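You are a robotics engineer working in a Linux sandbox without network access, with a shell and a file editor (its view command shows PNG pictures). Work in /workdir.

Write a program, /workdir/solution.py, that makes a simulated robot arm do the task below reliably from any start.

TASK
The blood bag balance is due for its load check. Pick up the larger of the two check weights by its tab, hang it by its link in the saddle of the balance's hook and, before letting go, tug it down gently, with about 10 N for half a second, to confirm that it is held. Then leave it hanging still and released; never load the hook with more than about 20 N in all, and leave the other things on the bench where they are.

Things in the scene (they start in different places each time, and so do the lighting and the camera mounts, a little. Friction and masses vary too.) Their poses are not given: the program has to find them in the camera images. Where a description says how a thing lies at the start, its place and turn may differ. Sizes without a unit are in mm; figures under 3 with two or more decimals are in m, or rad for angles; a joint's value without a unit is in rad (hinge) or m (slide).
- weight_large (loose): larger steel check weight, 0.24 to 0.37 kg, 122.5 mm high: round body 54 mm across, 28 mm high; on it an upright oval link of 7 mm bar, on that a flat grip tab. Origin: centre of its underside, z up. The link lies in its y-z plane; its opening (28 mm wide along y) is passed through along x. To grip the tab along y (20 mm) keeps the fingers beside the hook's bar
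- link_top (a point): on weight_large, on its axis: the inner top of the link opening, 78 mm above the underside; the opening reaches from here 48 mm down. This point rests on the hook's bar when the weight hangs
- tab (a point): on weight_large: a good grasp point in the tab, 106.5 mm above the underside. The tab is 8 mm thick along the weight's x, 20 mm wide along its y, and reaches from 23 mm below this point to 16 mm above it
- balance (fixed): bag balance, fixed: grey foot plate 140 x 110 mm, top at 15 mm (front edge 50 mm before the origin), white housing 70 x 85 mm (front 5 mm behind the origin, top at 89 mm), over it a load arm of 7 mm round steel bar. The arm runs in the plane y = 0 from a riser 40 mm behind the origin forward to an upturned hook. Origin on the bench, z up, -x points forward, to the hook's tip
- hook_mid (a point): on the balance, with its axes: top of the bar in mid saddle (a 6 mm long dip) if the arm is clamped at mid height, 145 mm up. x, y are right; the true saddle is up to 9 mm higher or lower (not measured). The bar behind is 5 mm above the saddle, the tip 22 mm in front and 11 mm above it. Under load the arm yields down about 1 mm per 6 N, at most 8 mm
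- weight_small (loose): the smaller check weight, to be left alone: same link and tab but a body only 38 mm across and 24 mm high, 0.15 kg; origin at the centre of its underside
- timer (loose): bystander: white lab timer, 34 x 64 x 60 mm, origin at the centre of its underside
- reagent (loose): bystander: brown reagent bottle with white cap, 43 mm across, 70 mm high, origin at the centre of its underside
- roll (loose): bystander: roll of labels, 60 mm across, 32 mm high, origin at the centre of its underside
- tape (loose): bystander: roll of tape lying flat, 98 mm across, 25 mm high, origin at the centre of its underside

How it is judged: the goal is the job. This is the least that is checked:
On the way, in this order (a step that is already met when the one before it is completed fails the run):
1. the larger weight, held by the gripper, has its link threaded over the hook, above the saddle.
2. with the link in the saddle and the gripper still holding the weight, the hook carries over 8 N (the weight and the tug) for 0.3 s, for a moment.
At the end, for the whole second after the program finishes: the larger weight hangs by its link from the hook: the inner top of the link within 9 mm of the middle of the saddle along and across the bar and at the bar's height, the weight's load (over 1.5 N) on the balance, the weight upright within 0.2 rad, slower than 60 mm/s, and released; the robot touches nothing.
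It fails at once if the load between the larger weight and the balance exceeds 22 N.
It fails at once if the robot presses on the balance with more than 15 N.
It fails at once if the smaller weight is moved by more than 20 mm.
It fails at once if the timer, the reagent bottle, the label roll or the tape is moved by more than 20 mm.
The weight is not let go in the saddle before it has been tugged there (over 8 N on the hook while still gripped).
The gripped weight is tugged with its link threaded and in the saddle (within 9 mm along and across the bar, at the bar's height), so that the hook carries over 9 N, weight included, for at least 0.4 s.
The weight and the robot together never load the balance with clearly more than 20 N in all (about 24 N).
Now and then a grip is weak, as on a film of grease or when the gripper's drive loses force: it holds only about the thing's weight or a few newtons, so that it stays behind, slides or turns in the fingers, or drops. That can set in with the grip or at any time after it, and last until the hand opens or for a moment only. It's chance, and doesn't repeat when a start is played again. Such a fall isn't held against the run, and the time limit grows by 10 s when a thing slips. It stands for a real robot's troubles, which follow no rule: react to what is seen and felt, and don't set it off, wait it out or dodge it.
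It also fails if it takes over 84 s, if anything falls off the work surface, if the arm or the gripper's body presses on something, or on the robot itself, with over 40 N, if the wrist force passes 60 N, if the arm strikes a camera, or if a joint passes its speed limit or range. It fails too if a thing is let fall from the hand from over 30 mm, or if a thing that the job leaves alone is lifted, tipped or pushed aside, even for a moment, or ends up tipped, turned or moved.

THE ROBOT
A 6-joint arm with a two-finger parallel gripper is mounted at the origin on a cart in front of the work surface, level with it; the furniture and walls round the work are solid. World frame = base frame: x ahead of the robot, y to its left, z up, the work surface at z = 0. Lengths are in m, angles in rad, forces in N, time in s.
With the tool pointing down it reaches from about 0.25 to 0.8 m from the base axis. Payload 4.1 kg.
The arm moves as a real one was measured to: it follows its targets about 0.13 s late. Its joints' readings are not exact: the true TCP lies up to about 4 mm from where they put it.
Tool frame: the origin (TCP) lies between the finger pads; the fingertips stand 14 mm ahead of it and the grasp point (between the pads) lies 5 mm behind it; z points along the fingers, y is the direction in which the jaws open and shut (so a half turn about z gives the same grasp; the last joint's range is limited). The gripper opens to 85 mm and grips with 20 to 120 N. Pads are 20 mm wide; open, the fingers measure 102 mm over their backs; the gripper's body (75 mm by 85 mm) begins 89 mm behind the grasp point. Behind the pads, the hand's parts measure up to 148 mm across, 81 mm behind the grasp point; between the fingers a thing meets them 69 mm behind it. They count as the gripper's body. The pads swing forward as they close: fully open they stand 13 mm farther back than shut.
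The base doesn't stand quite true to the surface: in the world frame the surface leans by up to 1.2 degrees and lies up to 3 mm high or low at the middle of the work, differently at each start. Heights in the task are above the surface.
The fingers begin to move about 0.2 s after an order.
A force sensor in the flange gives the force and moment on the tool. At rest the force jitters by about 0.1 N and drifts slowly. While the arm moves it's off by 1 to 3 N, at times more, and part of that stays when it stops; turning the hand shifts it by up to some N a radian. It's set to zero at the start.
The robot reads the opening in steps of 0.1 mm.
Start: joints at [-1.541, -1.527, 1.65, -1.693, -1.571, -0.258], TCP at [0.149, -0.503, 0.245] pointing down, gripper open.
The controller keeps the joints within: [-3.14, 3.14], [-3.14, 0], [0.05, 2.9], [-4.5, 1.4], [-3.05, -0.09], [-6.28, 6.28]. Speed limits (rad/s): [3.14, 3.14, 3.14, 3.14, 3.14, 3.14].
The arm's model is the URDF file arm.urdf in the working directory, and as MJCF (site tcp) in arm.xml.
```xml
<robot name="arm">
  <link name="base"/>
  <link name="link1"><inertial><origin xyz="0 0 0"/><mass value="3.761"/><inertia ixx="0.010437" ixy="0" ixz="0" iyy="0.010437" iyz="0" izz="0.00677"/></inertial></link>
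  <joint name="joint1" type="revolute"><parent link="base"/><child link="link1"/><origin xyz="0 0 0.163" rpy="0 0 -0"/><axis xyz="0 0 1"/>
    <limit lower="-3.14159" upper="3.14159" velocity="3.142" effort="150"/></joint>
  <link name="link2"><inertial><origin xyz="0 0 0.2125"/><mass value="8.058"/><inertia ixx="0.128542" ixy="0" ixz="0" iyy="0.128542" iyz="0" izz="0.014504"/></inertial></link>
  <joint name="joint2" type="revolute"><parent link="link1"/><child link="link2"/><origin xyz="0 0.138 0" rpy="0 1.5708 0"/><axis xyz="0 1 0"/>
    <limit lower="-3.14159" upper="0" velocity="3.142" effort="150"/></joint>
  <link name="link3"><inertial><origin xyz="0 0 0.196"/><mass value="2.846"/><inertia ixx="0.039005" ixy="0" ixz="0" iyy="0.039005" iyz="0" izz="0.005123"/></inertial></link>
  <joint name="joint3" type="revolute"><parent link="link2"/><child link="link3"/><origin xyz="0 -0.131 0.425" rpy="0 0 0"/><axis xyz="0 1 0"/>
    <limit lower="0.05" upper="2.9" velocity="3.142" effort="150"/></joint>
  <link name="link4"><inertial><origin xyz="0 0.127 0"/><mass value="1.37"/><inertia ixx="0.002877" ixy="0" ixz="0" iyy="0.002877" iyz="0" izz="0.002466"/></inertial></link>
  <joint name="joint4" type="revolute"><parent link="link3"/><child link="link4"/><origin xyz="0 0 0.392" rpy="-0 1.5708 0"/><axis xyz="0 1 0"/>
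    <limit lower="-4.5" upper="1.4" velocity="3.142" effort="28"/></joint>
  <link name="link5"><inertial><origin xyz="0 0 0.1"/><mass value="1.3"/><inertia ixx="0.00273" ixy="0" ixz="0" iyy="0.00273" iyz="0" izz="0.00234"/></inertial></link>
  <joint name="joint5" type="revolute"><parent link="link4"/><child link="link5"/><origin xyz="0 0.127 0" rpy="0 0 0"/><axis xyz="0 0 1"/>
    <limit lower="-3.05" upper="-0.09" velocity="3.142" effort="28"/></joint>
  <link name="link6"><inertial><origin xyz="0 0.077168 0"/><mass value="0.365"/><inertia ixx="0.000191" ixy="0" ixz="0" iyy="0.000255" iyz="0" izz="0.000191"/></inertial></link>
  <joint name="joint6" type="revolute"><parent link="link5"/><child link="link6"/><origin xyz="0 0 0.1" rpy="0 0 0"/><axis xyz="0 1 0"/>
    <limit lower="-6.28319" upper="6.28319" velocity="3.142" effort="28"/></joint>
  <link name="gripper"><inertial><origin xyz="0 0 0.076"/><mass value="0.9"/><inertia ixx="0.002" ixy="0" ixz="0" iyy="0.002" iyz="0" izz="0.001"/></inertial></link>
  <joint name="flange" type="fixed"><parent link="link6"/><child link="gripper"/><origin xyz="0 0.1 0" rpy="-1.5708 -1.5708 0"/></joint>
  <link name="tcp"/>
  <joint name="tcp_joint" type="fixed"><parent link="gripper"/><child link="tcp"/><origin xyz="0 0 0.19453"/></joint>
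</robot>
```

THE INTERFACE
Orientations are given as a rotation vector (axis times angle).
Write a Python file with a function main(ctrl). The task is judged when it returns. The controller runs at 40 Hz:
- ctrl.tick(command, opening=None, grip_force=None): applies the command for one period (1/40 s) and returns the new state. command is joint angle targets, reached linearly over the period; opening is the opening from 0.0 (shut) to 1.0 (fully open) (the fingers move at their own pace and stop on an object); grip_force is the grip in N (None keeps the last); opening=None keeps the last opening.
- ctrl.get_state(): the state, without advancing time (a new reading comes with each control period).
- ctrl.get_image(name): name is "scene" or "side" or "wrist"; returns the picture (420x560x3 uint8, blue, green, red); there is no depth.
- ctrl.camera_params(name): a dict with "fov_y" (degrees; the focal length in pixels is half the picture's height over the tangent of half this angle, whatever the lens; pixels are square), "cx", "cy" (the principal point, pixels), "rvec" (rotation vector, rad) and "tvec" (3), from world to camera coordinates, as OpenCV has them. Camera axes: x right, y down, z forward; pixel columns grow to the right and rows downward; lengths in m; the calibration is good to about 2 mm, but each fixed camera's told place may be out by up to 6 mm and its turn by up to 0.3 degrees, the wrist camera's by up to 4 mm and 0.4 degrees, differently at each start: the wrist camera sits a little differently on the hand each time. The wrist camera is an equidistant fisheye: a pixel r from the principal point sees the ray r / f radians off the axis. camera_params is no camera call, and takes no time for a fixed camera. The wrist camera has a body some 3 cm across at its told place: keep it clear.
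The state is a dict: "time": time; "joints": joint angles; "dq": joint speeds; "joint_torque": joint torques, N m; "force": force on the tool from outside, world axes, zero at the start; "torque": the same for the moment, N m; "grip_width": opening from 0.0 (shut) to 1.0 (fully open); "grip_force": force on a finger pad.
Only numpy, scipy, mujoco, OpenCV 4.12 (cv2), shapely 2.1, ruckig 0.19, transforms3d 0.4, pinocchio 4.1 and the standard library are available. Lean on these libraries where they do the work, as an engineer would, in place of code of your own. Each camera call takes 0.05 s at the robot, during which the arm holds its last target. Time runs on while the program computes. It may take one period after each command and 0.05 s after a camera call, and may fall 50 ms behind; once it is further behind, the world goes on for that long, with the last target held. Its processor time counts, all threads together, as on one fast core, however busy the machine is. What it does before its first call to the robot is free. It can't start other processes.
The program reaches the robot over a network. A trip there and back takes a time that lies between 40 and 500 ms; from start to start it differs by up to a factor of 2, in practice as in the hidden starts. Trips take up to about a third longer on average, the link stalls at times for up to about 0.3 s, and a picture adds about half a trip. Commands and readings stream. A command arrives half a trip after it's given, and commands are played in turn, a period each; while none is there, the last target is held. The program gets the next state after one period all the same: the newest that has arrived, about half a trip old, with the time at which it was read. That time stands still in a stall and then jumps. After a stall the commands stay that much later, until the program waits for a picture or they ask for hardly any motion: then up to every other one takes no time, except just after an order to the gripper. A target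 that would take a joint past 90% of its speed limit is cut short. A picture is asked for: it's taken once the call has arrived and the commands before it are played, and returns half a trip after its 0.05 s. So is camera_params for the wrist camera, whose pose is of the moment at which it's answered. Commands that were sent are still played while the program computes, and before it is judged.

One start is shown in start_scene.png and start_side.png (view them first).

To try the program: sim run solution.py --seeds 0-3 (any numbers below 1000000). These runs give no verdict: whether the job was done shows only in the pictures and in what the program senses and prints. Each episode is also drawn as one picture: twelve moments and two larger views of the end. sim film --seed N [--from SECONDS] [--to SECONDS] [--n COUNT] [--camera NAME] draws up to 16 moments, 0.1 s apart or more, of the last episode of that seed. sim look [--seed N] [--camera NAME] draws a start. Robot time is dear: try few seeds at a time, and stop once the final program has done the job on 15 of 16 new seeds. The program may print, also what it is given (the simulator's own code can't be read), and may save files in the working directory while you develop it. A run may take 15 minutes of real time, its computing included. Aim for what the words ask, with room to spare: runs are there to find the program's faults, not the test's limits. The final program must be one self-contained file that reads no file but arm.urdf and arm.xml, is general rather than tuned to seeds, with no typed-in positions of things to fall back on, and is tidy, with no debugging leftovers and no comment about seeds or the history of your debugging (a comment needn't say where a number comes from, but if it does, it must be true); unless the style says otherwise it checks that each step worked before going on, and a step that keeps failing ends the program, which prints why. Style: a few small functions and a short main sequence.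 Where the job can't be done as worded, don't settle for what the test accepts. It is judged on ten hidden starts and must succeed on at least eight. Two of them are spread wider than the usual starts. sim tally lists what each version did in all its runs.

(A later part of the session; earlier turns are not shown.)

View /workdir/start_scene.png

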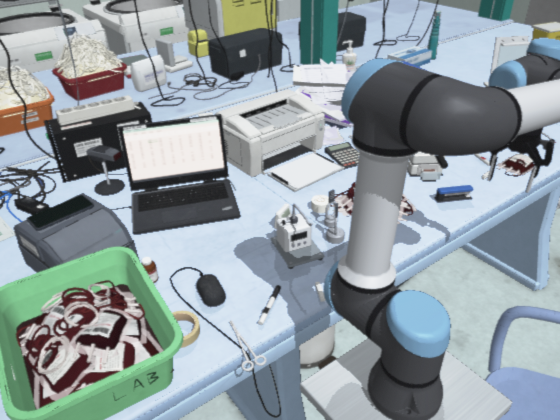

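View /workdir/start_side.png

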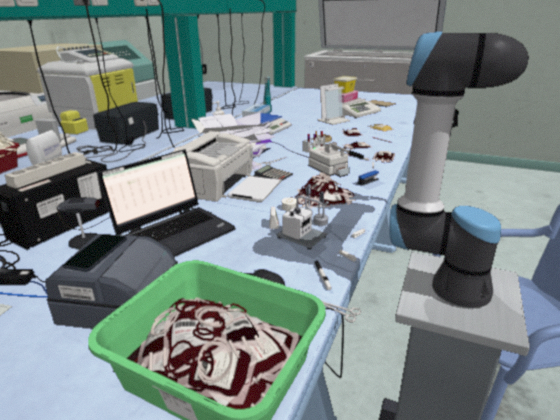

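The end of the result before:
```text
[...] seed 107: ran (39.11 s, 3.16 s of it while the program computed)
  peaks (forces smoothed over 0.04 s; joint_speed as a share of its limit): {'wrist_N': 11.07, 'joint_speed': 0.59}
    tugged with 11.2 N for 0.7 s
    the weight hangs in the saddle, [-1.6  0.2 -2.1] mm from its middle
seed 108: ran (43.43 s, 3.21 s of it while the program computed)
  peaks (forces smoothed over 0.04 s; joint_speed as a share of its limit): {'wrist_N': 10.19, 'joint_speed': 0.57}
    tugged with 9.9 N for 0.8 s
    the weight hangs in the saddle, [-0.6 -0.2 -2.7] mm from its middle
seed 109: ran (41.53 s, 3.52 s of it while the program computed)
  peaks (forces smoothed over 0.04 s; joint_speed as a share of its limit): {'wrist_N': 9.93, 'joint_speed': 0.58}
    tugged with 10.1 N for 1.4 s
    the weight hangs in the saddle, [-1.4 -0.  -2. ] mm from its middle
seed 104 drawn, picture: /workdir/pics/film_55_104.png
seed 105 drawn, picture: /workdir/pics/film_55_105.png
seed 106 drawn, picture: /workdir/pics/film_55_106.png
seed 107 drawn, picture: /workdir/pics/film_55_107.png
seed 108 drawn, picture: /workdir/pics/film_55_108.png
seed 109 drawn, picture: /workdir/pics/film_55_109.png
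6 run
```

```bash
cd /workdir; sim run solution.py --seeds 110-115 | grep -v -e printed -e picture; sim film --seed 106 --from 38.7 --to 40.2 --n 6 --camera wrist; cp pics/$(ls -t pics | head -1) m2.png; python -c "
import cv2,numpy as np,glob
ims=[]
for s in range(100,116):
    im=cv2.imread(sorted(glob.glob(f'pics/film_*_{s}.png'))[-1]); c=cv2.resize(im[750:990,230:530],None,fx=1.4,fy=1.4,interpolation=cv2.INTER_CUBIC); cv2.putText(c,str(s),(5,25),0,.8,(0,0,255),2); ims.append(c)
cv2.imwrite('m.png',np.vstack([np.hstack(ims[i:i+4]) for i in range(0,16,4)]))"; sim tally | tail -8
```

View /workdir/m.png

View /workdir/m2.png

```text
seed 110: ran (65.54 s, 5.31 s of it while the program computed)
  peaks (forces smoothed over 0.04 s; joint_speed as a share of its limit): {'wrist_N': 9.98, 'joint_speed': 0.58}
    the weight fell from the fingers
    putting the weight back: the grip is weak (9 N)
    tugged with 9.7 N for 0.7 s
    the weight hangs in the saddle, [ 0.2 -0.2 -2.2] mm from its middle
seed 111: ran (42.75 s, 4.6 s of it while the program computed)
  peaks (forces smoothed over 0.04 s; joint_speed as a share of its limit): {'wrist_N': 9.5, 'joint_speed': 0.59}
    tugged with 9.8 N for 0.7 s
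    the weight hangs in the saddle, [-0.6 -0.5 -1.3] mm from its middle
seed 112: ran (52.18 s, 3.37 s of it while the program computed)
  peaks (forces smoothed over 0.04 s; joint_speed as a share of its limit): {'wrist_N': 9.93, 'joint_speed': 0.57}
    tugged with 10.1 N for 0.7 s
    the weight hangs in the saddle, [-1.  -0.7 -1.6] mm from its middle
seed 113: ran (41.94 s, 3.59 s of it while the program computed)
  peaks (forces smoothed over 0.04 s; joint_speed as a share of its limit): {'wrist_N': 9.07, 'joint_speed': 0.58}
    tugged with 9.7 N for 0.7 s
    the weight hangs in the saddle, [-0.3  0.3 -1.7] mm from its middle
seed 114: ran (39.9 s, 3.67 s of it while the program computed)
  peaks (forces smoothed over 0.04 s; joint_speed as a share of its limit): {'wrist_N': 10.23, 'joint_speed': 0.57}
    tugged with 9.6 N for 0.9 s
    the weight hangs in the saddle, [-0.4  1.6 -1. ] mm from its middle
seed 115: ran (45.68 s, 3.38 s of it while the program computed)
  peaks (forces smoothed over 0.04 s; joint_speed as a share of its limit): {'wrist_N': 9.65, 'joint_speed': 0.57}
    tugged with 9.7 N for 0.8 s
    the weight hangs in the saddle, [-0.6 -0.9 -1. ] mm from its middle
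6 run
picture: /workdir/pics/part_4_106.png
version 9, dev.py: 6 runs, on seeds 0,4-8; peak wrist force 18 N, highest fall 0 mm, largest shift of a thing to be left alone 0 mm
version 10, dev.py: 6 runs, on seeds 6-7,12-15; peak wrist force 62 N, highest fall 0 mm, largest shift of a thing to be left alone 0 mm
version 11, p5.py: 1 runs, on seeds 13; peak wrist force 2 N, highest fall 0 mm, largest shift of a thing to be left alone 0 mm
version 12, dev.py: 4 runs, on seeds 13-16; peak wrist force 28 N, highest fall 0 mm, largest shift of a thing to be left alone 0 mm
version 13, dev.py: 3 runs, on seeds 15-17; peak wrist force 10 N, highest fall 65 mm, largest shift of a thing to be left alone 4 mm
version 14, dev.py: 4 runs, on seeds 15-18; peak wrist force 11 N, highest fall 0 mm, largest shift of a thing to be left alone 0 mm
version 15, dev.py: 4 runs, on seeds 15-18; peak wrist force 10 N, highest fall 70 mm, largest shift of a thing to be left alone 3 mm
version 16, solution.py as it stands: 16 runs, on seeds 100-115; peak wrist force 13 N, highest fall 10 mm, largest shift of a thing to be left alone 0 mm
```

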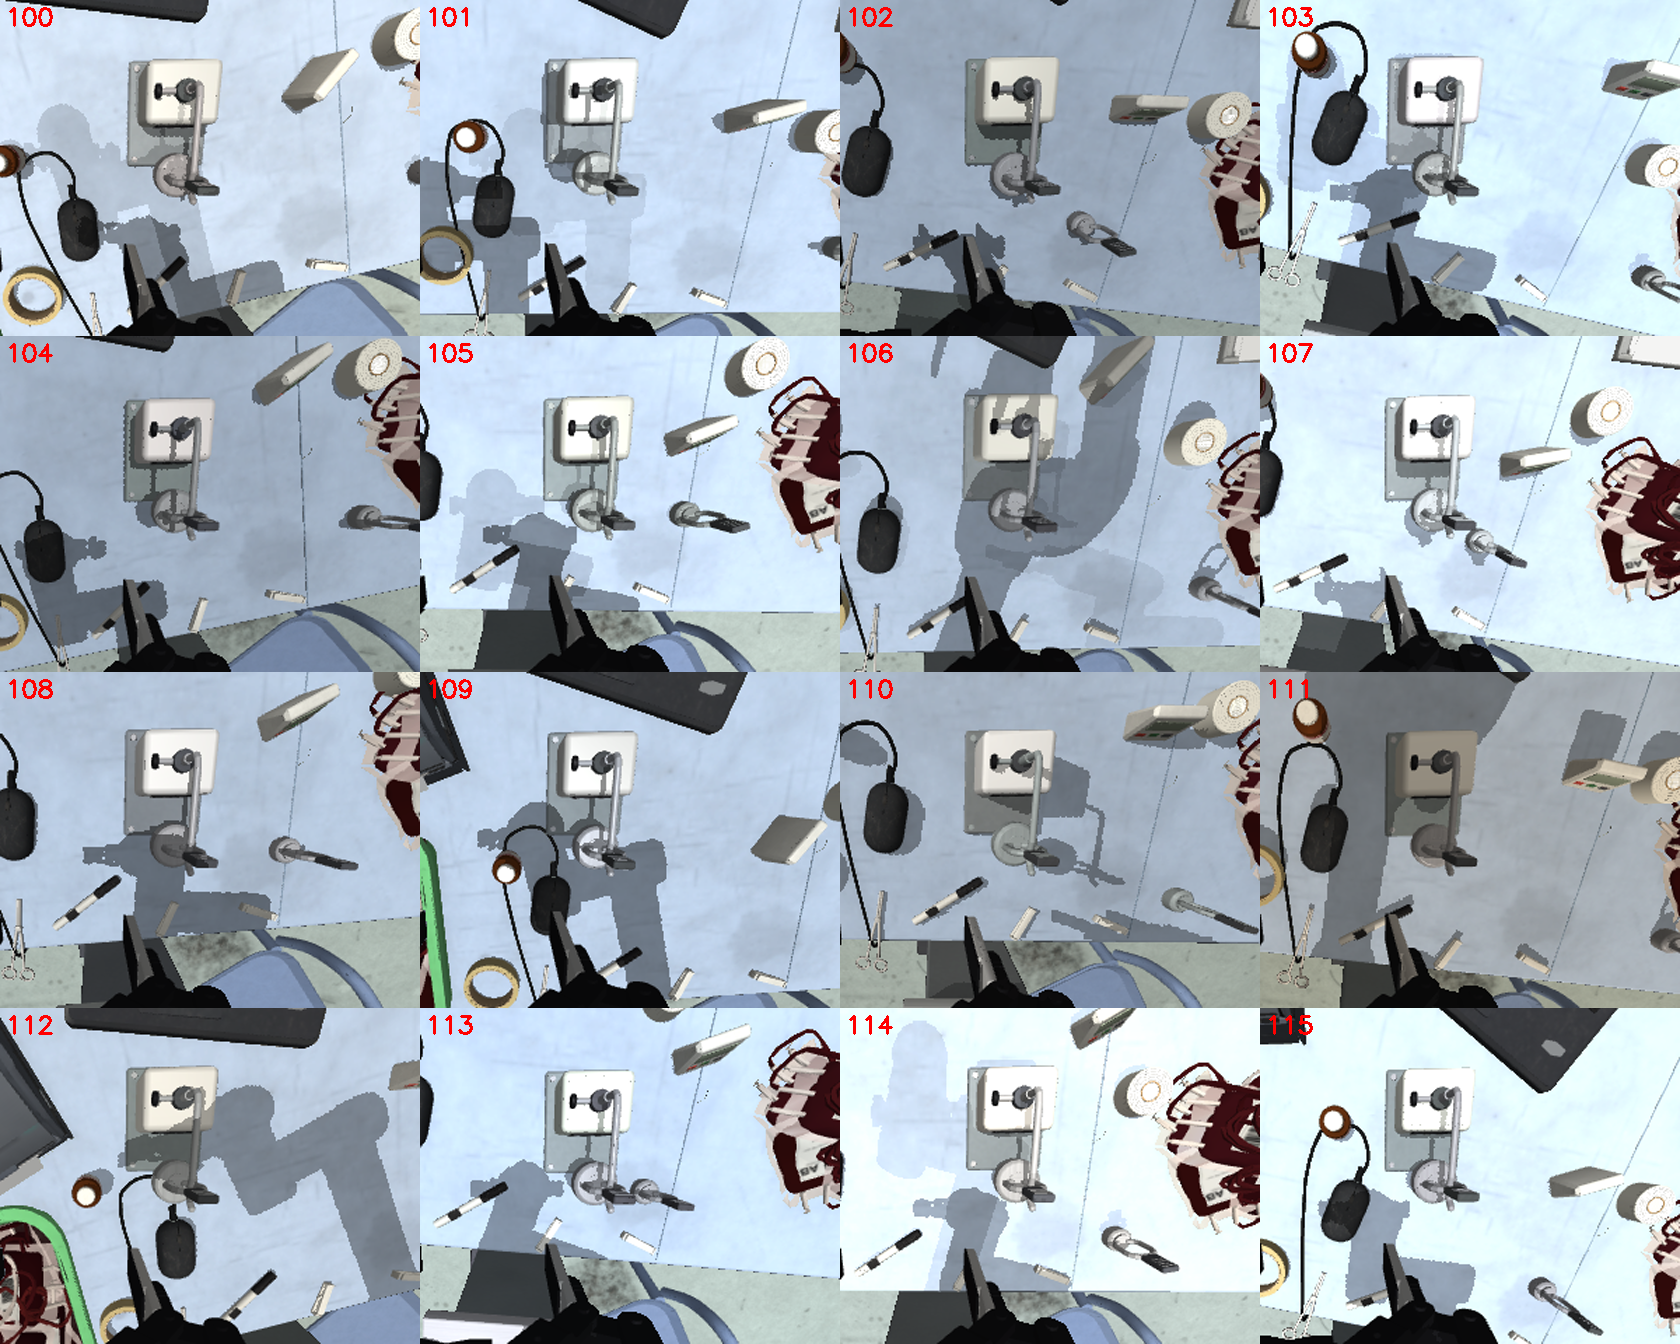

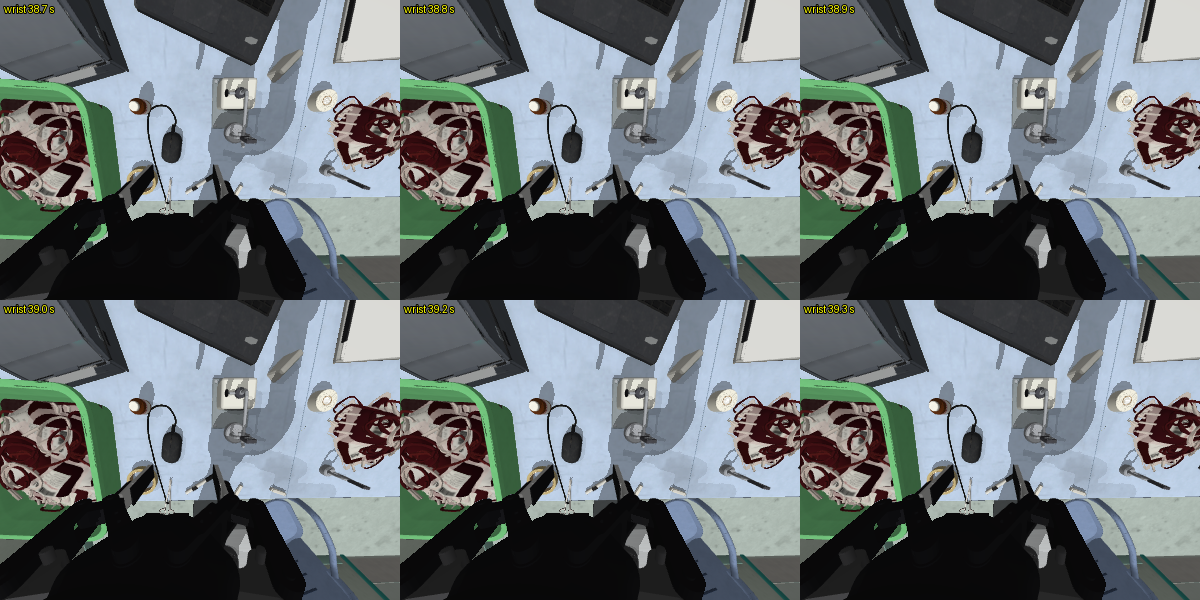

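```bash
cd /workdir; rm -rf data lying __pycache__ p[0-5].py t.py t[vhmwczs].py vis.py ctl.py dev.py devtail.py droptail.py ptail.py pl.py sol_tmp.py m.png m2.png; ls; grep -n -i -e seed -e debug -e pickle solution.py; sim tally | tail -1
```

```text
arm.urdf
arm.xml
pics
solution.py
start_scene.png
start_side.png
version 16, solution.py as it stands: 16 runs, on seeds 100-115; peak wrist force 13 N, highest fall 10 mm, largest shift of a thing to be left alone 0 mm
```

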